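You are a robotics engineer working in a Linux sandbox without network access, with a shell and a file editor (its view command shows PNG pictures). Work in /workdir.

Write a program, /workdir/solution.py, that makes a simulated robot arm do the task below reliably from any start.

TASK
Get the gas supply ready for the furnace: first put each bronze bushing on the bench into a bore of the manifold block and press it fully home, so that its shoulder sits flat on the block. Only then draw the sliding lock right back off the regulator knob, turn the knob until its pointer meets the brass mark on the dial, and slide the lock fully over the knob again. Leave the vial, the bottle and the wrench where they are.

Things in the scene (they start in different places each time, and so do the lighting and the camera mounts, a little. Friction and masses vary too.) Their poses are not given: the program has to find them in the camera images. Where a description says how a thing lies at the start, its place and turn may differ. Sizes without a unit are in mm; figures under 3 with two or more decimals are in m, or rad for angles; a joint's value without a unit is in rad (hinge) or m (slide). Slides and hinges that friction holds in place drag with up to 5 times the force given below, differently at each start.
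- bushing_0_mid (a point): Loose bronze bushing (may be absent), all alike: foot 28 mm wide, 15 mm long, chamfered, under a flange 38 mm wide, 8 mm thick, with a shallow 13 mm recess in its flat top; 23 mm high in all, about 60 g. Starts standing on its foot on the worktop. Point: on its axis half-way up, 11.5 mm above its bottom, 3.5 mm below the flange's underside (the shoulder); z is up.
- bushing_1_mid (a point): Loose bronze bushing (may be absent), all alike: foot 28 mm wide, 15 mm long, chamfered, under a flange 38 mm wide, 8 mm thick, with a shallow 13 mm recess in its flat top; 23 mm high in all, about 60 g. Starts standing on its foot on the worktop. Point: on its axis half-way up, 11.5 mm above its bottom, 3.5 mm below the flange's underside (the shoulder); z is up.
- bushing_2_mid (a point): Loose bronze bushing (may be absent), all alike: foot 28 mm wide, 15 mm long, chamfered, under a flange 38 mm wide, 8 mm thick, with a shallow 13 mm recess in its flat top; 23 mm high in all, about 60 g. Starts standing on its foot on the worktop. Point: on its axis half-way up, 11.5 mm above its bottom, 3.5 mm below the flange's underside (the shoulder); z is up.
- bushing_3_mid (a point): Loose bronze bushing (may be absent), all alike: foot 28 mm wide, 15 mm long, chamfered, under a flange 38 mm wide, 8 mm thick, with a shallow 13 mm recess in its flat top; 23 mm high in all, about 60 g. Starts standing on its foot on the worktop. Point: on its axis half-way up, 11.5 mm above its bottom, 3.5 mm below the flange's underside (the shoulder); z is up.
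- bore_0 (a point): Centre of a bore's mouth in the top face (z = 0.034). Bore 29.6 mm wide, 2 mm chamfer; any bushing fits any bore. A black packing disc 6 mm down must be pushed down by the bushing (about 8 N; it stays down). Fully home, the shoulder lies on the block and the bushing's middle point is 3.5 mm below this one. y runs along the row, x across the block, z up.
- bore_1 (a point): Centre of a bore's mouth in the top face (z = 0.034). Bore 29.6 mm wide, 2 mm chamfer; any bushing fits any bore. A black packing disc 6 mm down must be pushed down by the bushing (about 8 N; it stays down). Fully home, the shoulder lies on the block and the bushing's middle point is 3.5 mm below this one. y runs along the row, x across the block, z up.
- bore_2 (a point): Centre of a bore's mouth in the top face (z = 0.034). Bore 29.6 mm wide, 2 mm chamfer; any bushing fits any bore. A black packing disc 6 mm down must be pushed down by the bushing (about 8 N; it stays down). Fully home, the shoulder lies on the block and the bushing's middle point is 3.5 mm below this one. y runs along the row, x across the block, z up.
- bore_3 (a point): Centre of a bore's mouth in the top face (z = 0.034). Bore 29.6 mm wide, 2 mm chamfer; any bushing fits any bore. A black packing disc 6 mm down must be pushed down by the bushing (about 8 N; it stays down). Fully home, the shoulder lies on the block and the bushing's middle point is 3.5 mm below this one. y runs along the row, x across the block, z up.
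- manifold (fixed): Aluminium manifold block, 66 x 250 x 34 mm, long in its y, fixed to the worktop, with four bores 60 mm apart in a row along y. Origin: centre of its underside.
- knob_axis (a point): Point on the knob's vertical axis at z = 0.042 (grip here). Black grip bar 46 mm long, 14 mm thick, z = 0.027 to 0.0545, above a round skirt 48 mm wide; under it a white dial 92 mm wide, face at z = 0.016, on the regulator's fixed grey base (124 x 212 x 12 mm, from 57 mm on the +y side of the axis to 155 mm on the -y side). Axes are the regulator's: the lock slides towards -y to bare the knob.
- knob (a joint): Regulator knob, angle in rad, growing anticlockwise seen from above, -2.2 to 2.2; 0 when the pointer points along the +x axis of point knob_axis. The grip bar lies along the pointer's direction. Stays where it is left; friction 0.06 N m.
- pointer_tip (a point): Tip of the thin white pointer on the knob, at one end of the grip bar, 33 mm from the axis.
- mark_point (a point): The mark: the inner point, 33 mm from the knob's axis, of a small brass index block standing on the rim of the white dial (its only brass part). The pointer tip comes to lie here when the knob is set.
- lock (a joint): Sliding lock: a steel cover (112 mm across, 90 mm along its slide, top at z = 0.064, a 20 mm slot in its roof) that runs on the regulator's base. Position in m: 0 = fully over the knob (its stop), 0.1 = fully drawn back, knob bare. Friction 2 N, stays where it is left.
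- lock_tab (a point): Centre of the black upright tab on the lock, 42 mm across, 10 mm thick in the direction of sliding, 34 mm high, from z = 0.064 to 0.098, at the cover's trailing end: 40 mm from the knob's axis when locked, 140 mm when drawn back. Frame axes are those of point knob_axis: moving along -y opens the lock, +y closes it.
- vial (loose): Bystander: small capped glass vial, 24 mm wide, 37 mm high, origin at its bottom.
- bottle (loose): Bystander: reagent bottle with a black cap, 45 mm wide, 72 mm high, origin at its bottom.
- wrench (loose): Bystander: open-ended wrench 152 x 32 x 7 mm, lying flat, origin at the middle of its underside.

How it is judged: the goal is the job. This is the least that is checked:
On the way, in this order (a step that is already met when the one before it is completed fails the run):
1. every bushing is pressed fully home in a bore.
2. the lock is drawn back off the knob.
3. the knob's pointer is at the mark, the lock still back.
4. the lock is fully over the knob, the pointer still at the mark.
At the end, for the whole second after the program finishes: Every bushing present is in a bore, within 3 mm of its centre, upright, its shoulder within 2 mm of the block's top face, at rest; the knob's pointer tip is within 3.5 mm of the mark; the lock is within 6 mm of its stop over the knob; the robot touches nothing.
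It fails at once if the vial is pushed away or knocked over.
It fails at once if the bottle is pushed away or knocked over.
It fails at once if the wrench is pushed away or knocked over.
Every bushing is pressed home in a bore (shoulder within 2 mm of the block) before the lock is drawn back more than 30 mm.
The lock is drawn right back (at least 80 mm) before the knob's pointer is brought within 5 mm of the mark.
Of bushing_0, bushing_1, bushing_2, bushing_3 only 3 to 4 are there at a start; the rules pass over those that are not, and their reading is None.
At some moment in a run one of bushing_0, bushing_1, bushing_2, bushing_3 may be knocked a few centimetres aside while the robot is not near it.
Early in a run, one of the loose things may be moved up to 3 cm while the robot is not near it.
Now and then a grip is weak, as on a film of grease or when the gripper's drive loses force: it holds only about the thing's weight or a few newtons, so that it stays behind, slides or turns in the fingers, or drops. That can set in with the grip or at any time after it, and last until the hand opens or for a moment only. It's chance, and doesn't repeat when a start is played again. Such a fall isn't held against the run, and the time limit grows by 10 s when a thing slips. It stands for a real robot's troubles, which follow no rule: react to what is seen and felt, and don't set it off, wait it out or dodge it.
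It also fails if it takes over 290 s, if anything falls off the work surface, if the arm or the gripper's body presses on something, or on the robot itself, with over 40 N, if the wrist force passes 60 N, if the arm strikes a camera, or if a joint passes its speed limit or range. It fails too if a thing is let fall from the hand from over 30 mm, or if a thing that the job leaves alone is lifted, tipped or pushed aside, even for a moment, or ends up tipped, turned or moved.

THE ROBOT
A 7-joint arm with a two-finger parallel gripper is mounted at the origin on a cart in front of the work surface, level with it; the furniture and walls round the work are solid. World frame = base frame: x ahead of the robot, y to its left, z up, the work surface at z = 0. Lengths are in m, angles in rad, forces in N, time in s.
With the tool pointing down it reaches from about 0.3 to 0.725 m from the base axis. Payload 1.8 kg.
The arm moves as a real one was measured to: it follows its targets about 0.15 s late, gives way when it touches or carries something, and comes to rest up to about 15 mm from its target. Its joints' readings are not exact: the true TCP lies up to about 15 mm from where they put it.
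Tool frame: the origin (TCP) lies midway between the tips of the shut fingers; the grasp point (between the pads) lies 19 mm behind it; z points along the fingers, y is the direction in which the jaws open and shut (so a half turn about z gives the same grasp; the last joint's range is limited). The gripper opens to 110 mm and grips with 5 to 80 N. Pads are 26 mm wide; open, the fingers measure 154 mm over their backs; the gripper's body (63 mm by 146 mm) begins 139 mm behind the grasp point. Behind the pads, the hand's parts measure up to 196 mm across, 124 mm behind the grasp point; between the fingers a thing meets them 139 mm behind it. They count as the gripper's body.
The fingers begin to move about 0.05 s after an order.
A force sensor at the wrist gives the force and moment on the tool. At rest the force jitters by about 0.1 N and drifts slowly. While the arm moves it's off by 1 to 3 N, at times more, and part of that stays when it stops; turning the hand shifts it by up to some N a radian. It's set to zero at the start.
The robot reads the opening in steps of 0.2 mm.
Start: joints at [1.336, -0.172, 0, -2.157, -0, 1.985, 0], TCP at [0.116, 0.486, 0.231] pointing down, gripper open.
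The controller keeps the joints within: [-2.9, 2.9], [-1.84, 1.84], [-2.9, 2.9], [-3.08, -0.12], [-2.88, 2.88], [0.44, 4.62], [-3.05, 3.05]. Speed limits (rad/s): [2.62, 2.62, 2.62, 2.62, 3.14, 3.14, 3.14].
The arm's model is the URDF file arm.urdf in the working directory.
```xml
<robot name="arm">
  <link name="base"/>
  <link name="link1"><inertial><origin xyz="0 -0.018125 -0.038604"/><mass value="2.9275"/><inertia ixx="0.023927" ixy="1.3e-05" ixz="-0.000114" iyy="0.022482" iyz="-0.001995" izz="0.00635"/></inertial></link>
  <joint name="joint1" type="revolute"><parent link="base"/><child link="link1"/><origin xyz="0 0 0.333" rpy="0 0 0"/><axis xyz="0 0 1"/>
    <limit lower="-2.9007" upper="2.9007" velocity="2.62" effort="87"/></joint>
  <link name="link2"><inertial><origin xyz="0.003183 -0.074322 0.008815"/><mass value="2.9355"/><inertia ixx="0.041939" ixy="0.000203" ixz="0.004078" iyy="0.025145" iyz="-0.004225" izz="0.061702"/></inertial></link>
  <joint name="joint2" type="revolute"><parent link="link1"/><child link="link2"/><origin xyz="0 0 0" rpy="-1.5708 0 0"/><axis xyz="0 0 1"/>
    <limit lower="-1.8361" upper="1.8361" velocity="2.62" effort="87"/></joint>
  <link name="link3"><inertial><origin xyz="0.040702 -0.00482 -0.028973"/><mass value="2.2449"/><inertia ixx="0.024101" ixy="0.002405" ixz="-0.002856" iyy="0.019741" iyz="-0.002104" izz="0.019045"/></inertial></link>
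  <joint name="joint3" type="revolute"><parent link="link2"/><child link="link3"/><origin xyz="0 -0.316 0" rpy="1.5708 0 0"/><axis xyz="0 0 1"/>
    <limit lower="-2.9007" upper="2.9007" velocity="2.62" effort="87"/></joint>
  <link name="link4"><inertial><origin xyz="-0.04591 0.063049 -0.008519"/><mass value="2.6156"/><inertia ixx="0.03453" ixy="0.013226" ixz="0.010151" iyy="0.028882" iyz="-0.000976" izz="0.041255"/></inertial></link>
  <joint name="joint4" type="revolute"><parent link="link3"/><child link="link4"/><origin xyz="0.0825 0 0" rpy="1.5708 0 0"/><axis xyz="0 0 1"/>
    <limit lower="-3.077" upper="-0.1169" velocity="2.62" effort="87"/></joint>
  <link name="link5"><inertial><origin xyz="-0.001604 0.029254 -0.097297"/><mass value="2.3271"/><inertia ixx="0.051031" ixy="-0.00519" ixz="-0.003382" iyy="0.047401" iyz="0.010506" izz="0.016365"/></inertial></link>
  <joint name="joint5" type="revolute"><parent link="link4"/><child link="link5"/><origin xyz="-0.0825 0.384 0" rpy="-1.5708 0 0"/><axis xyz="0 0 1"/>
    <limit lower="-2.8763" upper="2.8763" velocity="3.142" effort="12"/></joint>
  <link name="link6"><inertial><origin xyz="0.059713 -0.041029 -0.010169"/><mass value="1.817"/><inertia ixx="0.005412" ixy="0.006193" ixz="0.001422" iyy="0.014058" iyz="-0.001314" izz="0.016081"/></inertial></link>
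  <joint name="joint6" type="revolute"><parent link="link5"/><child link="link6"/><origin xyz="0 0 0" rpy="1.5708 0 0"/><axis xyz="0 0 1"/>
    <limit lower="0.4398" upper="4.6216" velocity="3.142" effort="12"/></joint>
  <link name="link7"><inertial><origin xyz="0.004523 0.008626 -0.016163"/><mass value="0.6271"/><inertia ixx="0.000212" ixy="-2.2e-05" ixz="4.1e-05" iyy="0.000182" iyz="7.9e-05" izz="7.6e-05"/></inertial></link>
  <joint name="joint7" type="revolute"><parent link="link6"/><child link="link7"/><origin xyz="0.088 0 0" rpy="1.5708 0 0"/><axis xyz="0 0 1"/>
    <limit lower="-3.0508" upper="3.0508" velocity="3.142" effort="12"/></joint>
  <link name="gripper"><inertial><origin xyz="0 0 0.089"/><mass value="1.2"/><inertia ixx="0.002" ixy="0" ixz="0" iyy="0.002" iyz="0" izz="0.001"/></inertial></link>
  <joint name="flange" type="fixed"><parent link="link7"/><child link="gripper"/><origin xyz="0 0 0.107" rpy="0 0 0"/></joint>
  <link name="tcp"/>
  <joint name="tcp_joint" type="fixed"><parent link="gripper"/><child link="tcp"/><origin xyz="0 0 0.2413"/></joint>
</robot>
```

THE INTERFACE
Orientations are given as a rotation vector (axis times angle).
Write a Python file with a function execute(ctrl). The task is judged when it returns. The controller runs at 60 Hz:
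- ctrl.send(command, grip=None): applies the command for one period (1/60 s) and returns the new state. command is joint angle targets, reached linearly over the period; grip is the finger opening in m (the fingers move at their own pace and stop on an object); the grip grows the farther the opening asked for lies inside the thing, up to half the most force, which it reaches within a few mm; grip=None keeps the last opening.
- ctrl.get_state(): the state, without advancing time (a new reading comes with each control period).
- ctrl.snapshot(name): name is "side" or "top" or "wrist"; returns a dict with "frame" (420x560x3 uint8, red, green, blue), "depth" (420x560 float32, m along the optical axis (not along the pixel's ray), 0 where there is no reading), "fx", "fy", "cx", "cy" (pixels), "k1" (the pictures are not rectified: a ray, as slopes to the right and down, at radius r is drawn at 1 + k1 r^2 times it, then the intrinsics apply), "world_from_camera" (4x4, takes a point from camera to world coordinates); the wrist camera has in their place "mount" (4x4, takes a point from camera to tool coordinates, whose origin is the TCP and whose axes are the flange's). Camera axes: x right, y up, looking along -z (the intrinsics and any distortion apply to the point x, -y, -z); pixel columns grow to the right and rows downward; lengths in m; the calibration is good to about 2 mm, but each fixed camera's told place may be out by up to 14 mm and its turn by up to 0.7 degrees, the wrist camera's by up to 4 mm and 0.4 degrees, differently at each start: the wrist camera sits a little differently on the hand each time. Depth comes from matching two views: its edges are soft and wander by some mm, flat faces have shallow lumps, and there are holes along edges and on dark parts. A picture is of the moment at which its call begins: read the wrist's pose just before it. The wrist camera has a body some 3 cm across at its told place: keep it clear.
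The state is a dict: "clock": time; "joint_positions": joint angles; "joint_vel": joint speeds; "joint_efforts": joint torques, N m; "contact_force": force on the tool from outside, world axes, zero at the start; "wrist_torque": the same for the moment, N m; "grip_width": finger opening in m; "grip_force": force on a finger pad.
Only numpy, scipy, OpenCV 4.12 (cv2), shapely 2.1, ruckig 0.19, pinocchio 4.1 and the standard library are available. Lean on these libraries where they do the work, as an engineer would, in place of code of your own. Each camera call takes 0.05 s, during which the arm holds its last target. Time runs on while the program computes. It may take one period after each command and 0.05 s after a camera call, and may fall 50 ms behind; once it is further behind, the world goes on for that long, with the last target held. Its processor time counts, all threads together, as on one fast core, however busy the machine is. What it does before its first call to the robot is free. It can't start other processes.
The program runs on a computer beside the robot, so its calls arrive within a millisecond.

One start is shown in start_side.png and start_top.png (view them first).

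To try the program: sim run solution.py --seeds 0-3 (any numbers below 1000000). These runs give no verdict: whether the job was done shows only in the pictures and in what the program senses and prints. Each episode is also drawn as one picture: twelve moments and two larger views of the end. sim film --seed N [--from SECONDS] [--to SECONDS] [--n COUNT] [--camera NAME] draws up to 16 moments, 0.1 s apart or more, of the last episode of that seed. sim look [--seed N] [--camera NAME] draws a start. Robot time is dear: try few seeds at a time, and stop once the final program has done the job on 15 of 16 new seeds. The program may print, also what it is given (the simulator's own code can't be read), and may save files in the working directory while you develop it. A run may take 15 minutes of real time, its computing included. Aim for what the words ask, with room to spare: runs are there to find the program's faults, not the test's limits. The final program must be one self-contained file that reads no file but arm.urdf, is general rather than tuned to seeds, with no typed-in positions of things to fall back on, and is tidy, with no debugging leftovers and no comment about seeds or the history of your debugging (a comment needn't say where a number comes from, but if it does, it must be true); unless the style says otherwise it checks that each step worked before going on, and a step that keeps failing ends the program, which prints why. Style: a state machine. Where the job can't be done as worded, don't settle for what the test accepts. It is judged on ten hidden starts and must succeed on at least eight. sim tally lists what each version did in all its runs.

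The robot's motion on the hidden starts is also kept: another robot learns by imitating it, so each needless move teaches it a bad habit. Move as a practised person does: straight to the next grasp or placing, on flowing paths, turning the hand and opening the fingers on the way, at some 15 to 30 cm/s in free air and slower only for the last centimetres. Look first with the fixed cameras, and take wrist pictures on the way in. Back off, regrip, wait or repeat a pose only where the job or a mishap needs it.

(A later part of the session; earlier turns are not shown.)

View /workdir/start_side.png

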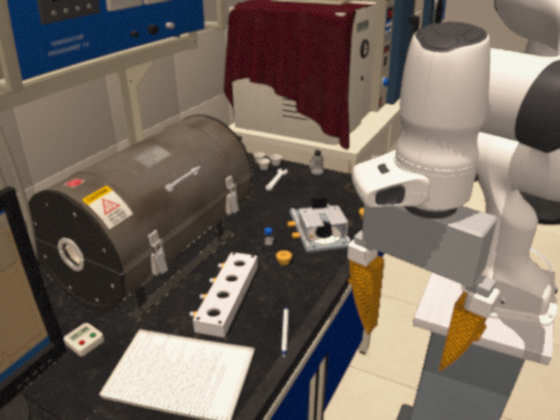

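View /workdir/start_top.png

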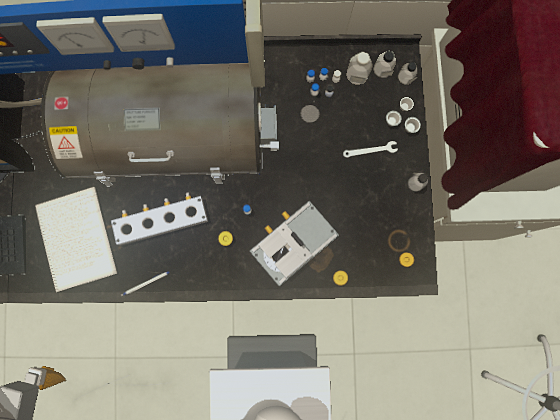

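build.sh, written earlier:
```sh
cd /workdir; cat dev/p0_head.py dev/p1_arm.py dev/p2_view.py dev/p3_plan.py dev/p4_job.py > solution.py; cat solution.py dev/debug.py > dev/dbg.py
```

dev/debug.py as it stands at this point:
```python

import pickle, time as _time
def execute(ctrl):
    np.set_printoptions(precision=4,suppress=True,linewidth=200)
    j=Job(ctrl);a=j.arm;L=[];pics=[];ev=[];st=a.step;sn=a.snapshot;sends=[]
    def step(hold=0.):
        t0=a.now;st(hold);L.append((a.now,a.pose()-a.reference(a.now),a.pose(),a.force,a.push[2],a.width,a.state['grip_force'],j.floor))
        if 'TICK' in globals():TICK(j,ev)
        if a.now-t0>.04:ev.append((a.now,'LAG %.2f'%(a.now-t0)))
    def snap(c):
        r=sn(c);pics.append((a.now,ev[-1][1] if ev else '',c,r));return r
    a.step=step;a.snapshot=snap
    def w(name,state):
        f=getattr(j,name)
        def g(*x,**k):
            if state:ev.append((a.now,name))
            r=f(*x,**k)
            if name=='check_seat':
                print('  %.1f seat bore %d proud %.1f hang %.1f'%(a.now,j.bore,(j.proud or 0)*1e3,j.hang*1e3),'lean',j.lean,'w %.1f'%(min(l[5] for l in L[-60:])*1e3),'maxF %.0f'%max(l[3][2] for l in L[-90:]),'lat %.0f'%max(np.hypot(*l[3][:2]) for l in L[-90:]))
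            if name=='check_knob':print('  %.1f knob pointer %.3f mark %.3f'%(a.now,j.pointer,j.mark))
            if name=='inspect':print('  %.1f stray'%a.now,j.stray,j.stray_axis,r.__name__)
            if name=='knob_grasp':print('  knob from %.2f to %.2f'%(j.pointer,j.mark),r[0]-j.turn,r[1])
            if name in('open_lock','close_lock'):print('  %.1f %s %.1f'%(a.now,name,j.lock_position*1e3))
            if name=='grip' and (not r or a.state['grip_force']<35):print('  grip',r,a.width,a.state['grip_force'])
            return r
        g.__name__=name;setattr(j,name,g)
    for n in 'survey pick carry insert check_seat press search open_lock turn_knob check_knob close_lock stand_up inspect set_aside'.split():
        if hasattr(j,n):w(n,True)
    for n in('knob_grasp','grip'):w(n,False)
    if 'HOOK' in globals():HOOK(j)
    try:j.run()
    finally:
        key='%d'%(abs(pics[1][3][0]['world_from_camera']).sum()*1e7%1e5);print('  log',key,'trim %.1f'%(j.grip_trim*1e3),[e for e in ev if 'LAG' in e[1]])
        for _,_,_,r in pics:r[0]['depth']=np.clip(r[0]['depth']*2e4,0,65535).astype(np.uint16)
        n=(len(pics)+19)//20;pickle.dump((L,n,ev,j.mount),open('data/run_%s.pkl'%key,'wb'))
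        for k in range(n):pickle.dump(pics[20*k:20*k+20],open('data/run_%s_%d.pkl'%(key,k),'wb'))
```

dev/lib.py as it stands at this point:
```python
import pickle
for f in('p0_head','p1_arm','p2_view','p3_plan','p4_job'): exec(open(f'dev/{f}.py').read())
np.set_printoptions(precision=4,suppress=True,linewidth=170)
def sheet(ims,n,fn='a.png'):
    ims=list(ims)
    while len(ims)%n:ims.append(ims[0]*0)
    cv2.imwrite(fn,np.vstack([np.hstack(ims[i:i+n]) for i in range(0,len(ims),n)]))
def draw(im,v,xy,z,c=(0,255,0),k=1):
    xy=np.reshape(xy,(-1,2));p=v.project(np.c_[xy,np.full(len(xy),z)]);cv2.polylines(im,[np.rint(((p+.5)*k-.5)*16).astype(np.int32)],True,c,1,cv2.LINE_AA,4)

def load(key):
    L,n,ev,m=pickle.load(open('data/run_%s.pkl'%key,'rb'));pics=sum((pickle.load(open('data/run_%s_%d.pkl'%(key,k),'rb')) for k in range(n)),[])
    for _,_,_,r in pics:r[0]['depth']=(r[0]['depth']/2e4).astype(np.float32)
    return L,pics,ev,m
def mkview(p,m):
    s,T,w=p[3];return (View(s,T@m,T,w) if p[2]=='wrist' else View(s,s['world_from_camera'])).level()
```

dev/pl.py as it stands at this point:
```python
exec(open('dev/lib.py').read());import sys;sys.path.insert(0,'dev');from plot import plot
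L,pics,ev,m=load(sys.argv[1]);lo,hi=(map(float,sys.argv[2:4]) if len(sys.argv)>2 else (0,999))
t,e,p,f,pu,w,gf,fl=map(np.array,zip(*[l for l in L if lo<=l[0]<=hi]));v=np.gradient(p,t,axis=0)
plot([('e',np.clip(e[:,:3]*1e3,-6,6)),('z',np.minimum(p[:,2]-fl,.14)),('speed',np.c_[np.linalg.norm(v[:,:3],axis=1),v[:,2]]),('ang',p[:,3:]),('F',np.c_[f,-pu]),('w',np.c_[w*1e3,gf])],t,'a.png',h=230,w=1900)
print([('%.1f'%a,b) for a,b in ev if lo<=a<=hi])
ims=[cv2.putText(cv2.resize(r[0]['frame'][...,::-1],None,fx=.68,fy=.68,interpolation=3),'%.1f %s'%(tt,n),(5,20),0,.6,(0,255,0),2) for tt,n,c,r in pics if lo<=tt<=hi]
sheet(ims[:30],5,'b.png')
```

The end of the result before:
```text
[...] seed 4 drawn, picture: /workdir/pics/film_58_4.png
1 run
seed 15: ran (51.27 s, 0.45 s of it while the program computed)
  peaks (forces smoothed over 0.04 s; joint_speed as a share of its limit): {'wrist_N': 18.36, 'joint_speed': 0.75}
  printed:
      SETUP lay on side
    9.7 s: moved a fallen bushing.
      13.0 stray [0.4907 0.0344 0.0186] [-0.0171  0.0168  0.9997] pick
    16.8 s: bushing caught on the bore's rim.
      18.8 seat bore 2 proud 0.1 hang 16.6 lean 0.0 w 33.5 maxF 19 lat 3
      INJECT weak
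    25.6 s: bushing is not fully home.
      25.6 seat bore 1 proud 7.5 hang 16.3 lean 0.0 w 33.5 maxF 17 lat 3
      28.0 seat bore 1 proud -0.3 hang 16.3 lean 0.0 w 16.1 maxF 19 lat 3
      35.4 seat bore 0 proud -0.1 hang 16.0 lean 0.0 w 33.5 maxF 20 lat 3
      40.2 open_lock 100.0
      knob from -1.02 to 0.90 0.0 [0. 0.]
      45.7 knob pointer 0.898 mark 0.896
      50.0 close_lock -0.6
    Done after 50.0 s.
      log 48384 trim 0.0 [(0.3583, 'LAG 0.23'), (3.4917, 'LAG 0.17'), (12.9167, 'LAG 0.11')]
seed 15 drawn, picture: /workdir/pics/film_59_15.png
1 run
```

```bash
cd /workdir; python3 dev/pl.py 48384 13 19.5; python3 - <<'E'
exec(open('dev/ed.py').read())
edit('debug',"ev=[];","ev=[];V=[];","        if a.now-t0>.04","        V.append((abs(a.state['joint_vel']/np.array([2.62]*4+[3.14]*3)),a.now,ev[-1][1]))\n        if a.now-t0>.04","        for _,_,_,r in pics","        v=max(V,key=lambda x:x[0].max());print('  vmax',v[0].round(2),'%.2f'%v[1],v[2])\n        for _,_,_,r in pics")
E
sh dev/build.sh; sim run dev/dbg.py --seeds 7,17
```

View /workdir/b.png

View /workdir/a.png

```text
[('13.0', 'pick'), ('14.8', 'carry'), ('16.1', 'insert'), ('16.8', 'carry'), ('17.1', 'insert'), ('18.7', 'check_seat'), ('18.8', 'pick')]
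seed 7: ran (36.62 s, 0.33 s of it while the program computed)
  peaks (forces smoothed over 0.04 s; joint_speed as a share of its limit): {'wrist_N': 17.61, 'joint_speed': 0.65}
  printed:
      6.9 seat bore 2 proud -0.3 hang 17.5 lean 0.18 w 31.5 maxF 19 lat 4
      grip True 0.032490000000000005 14.324530195444822
      14.5 seat bore 1 proud -0.2 hang 17.0 lean 0.09 w 31.5 maxF 18 lat 4
      grip True 0.032490000000000005 15.222892630845308
      21.8 seat bore 0 proud 0.0 hang 16.7 lean 0.09 w 31.5 maxF 18 lat 3
      26.4 open_lock 100.0
      knob from -1.23 to 0.23 0.0 [0. 0.]
      31.1 knob pointer 0.214 mark 0.226
      35.3 close_lock -1.3
    Done after 35.3 s.
      log 55509 trim 0.0 [(0.425, 'LAG 0.24')]
      vmax [0.12 0.08 0.01 0.14 0.05 0.15 0.65] 27.36 turn_knob
seed 17: ran (41.89 s, 0.36 s of it while the program computed)
  peaks (forces smoothed over 0.04 s; joint_speed as a share of its limit): {'wrist_N': 18.07, 'joint_speed': 0.56}
  printed:
      7.9 seat bore 2 proud -0.3 hang 16.3 lean 0.0 w 33.2 maxF 19 lat 5
    11.7 s: bushing slipped out of the fingers.
      13.8 stray [ 0.4568 -0.3149  0.0188] [-0.0015 -0.0118  0.9999] pick
      grip True 0.032490000000000005 15.599122233688831
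      19.3 seat bore 1 proud -0.4 hang 16.7 lean 0.0 w 31.5 maxF 19 lat 4
      grip True 0.032490000000000005 16.434694714844227
      27.0 seat bore 0 proud -0.0 hang 16.3 lean 0.0 w 31.5 maxF 19 lat 4
      31.2 open_lock 100.0
      knob from -1.35 to 0.61 0.0 [0.1273 0.1273]
      36.4 knob pointer 0.583 mark 0.619
      40.6 close_lock -1.9
    Done after 40.6 s.
      log 36950 trim 0.0 [(0.425, 'LAG 0.23'), (13.7417, 'LAG 0.10')]
      vmax [0.08 0.05 0.   0.04 0.03 0.04 0.56] 32.26 turn_knob
seed 7 drawn, picture: /workdir/pics/film_61_7.png
seed 17 drawn, picture: /workdir/pics/film_61_17.png
2 run
```

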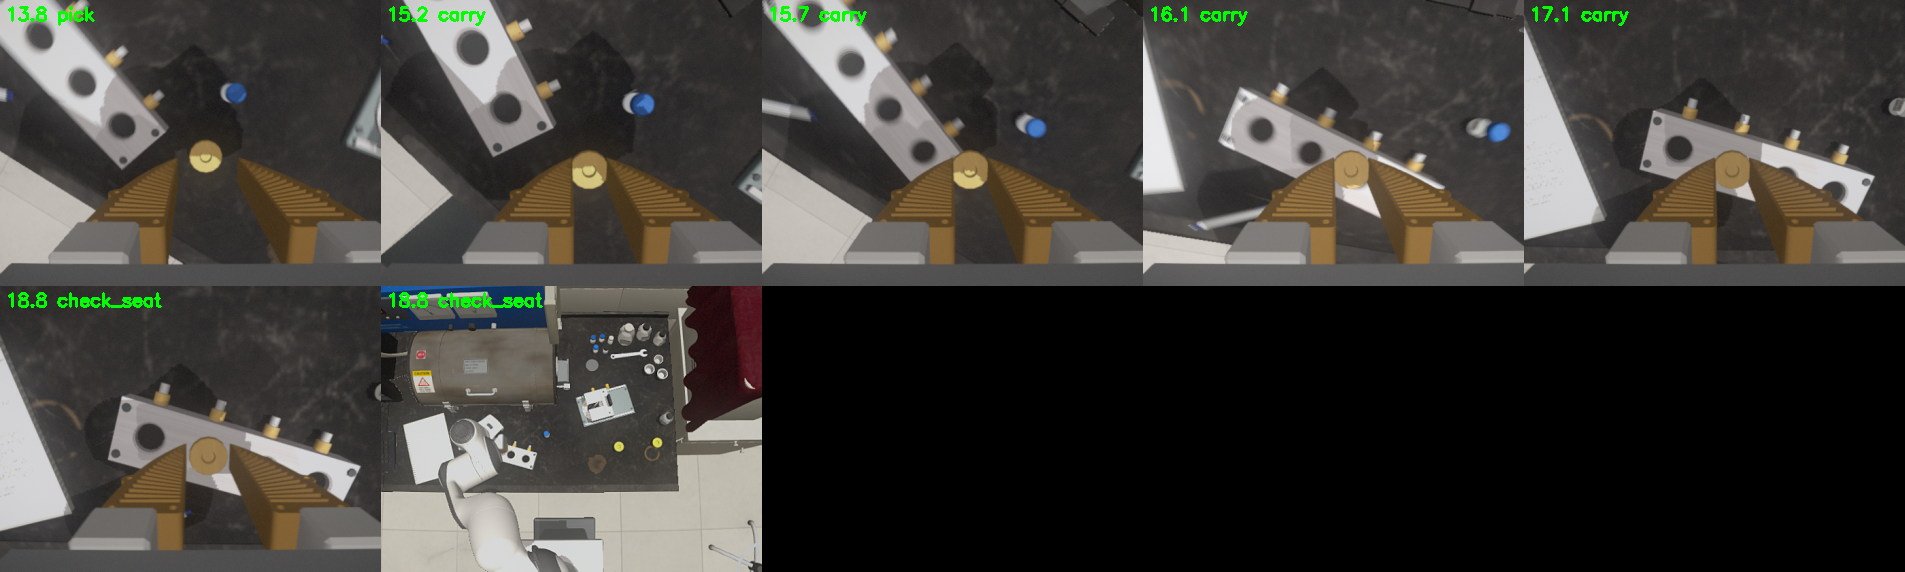

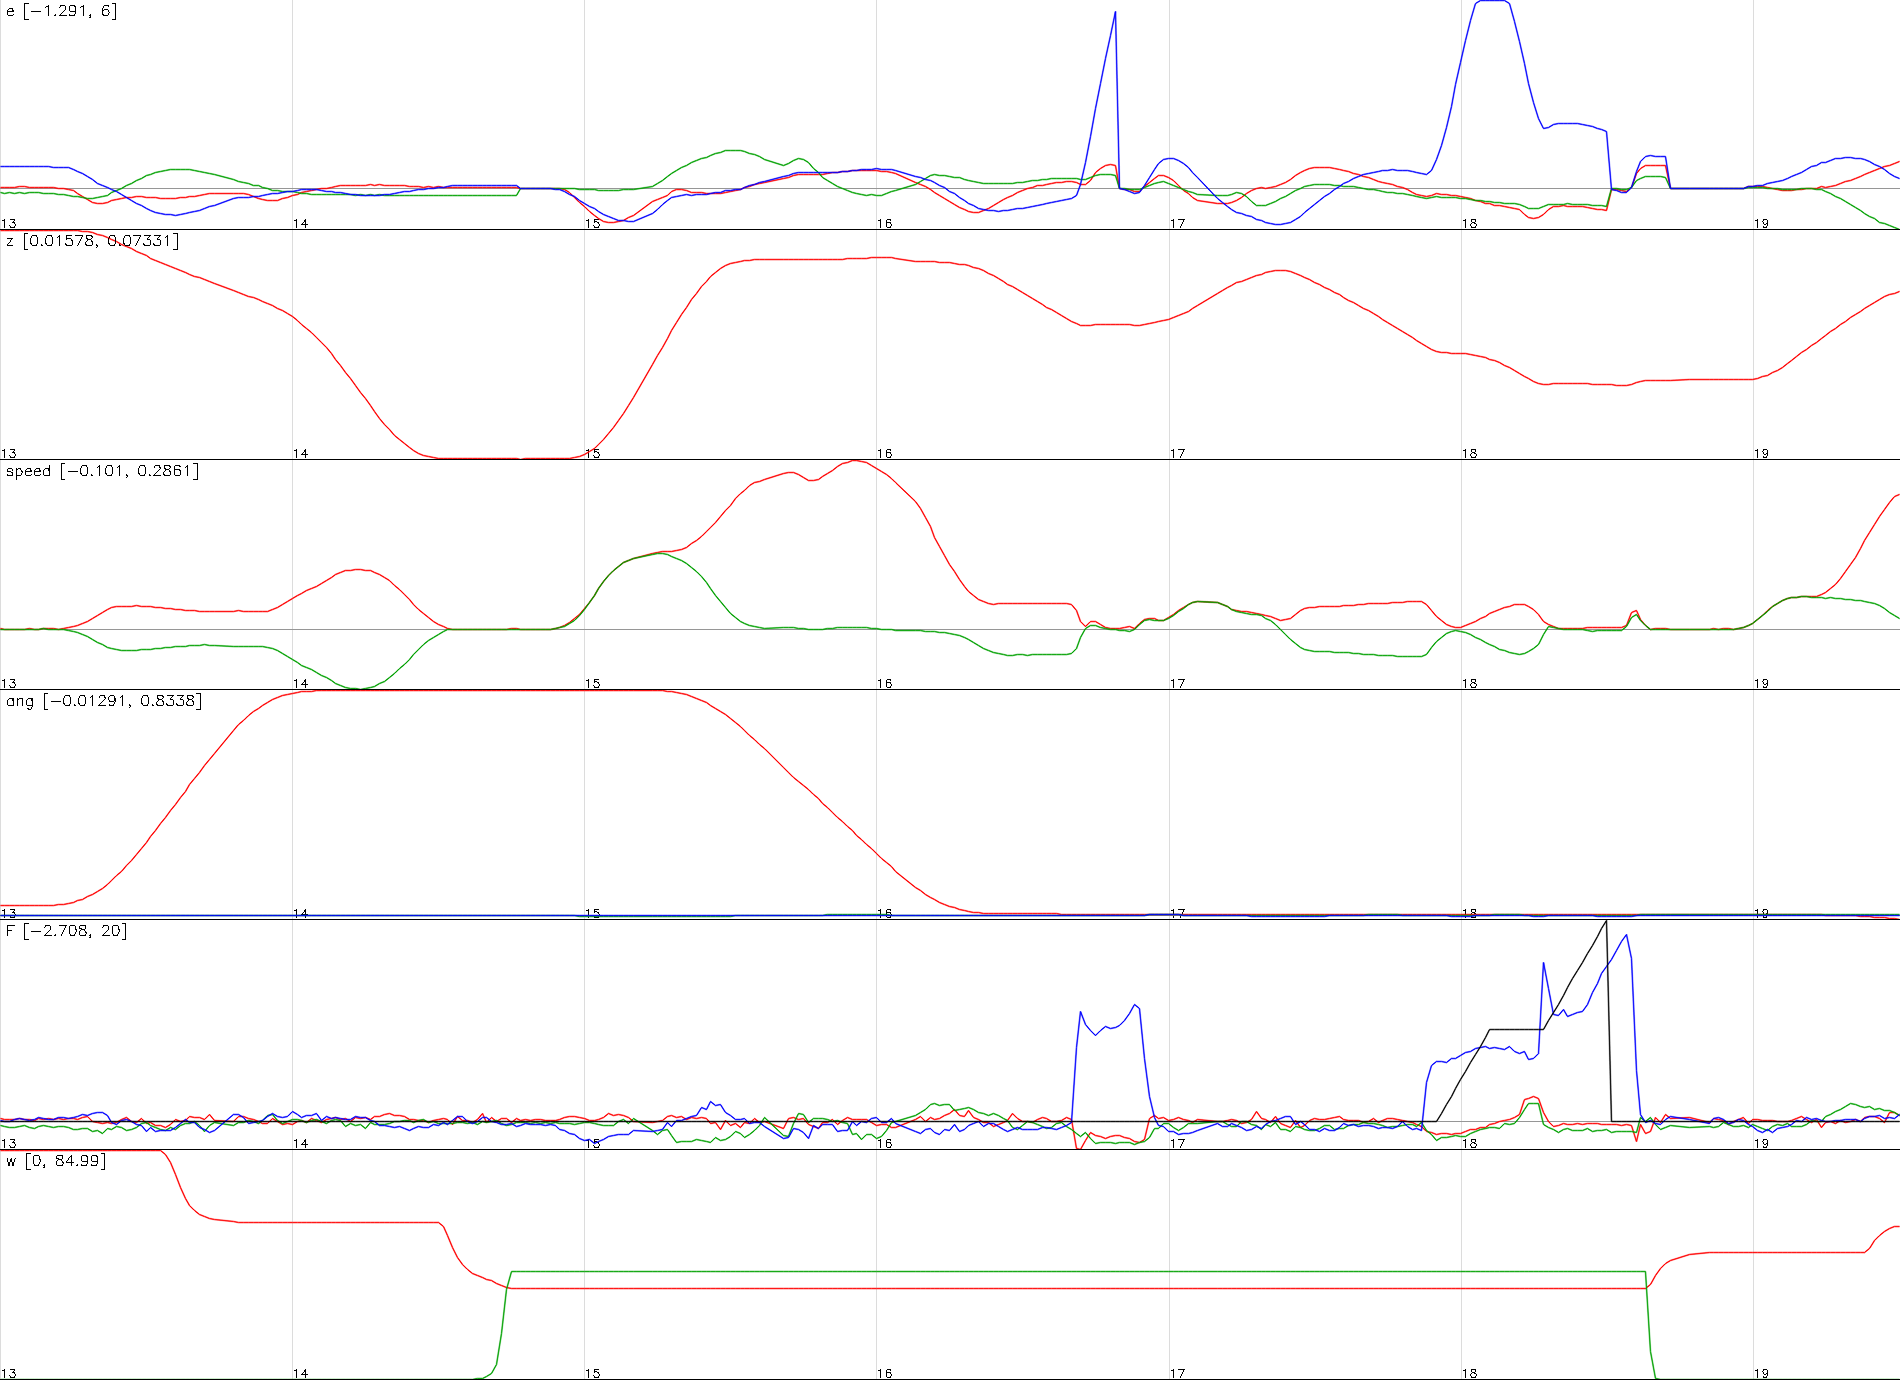

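```bash
cd /workdir; cat > dev/t11.py <<'E'
exec(open('dev/lib.py').read())
for key in('48384','55509','36950','78672','98019','34799','55989'):
    L,pics,ev,m=load(key);top=mkview(pics[1],m);c,a=find_plate(top,BLOCK_SIZE,BLOCK_TOP,BORE_OFFSETS);B=c+np.outer(BORE_OFFSETS,heading(a+np.pi/2))
    t=np.array([l[0] for l in L]);P=np.array([l[2] for l in L]);A=[];Y=[];S=[];ex=[]
    for p in pics[2:]:
        if p[2]!='wrist' or p[1] not in('pick','carry','check_seat'):continue
        v=mkview(p,m)
        if v is None:continue
        k=np.searchsorted(t,p[0]-.051);k-=t[k]>p[0]-.045;vel=(P[k]-P[k-1])/(t[k]-t[k-1]);ex.append(v.bench)
        for i,x in enumerate(B):
            r=find_dark_disc(v,x,.029,BORE_RADIUS,.031,.031)
            if r and r[1]>.2:
                d=r[0]-P[k,:2];w=vel[:2]+vel[3]*np.array([-d[1],d[0]])
                for ax in(0,1):
                    row=np.zeros(15);row[2*i+ax]=1;row[8+3*ax:11+3*ax]=np.r_[P[k,:2]-c,P[k,3]];row[14]=w[ax];A.append(row);Y.append(r[0][ax])
    A=np.array(A);Y=np.array(Y);s=np.linalg.lstsq(A,Y,rcond=None)[0];print(key,len(Y),'lag ms %.1f'%(s[14]*1e3),'res %.2f max %.2f'%(np.std(A@s-Y)*1e3,abs(A@s-Y).max()*1e3),s[8:14],'bench %.0f'%np.mean(ex))
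E
python3 dev/t11.py;python3 dev/pl.py 36950 9 14
```

View /workdir/a.png

```text
48384 18 lag ms 12.9 res 0.07 max 0.17 [ 0.0379 -0.0081 -0.001  -0.0251  0.0225  0.0013] bench 54
55509 40 lag ms -0.8 res 0.32 max 0.72 [-0.0029 -0.0055 -0.0019  0.0028  0.0088  0.002 ] bench 48
36950 34 lag ms -0.5 res 0.09 max 0.25 [ 0.0121 -0.0137 -0.      0.0159  0.017  -0.0004] bench 49
78672 32 lag ms -0.1 res 0.13 max 0.27 [ 0.0144 -0.0022 -0.0024  0.0065  0.0233 -0.0013] bench 48
98019 36 lag ms -0.7 res 0.19 max 0.46 [-0.0078 -0.006  -0.0076 -0.02    0.0268 -0.0113] bench 44
34799 40 lag ms 0.4 res 0.29 max 0.69 [-0.0203 -0.0014 -0.0104 -0.0259  0.0231 -0.0092] bench 51
55989 58 lag ms -0.4 res 0.31 max 0.69 [ 0.0047 -0.0065 -0.0007  0.0023  0.0077 -0.0012] bench 47
[('11.3', 'carry'), ('11.7', 'search'), ('12.8', 'inspect'), ('13.7', 'LAG 0.10'), ('13.8', 'pick')]
```

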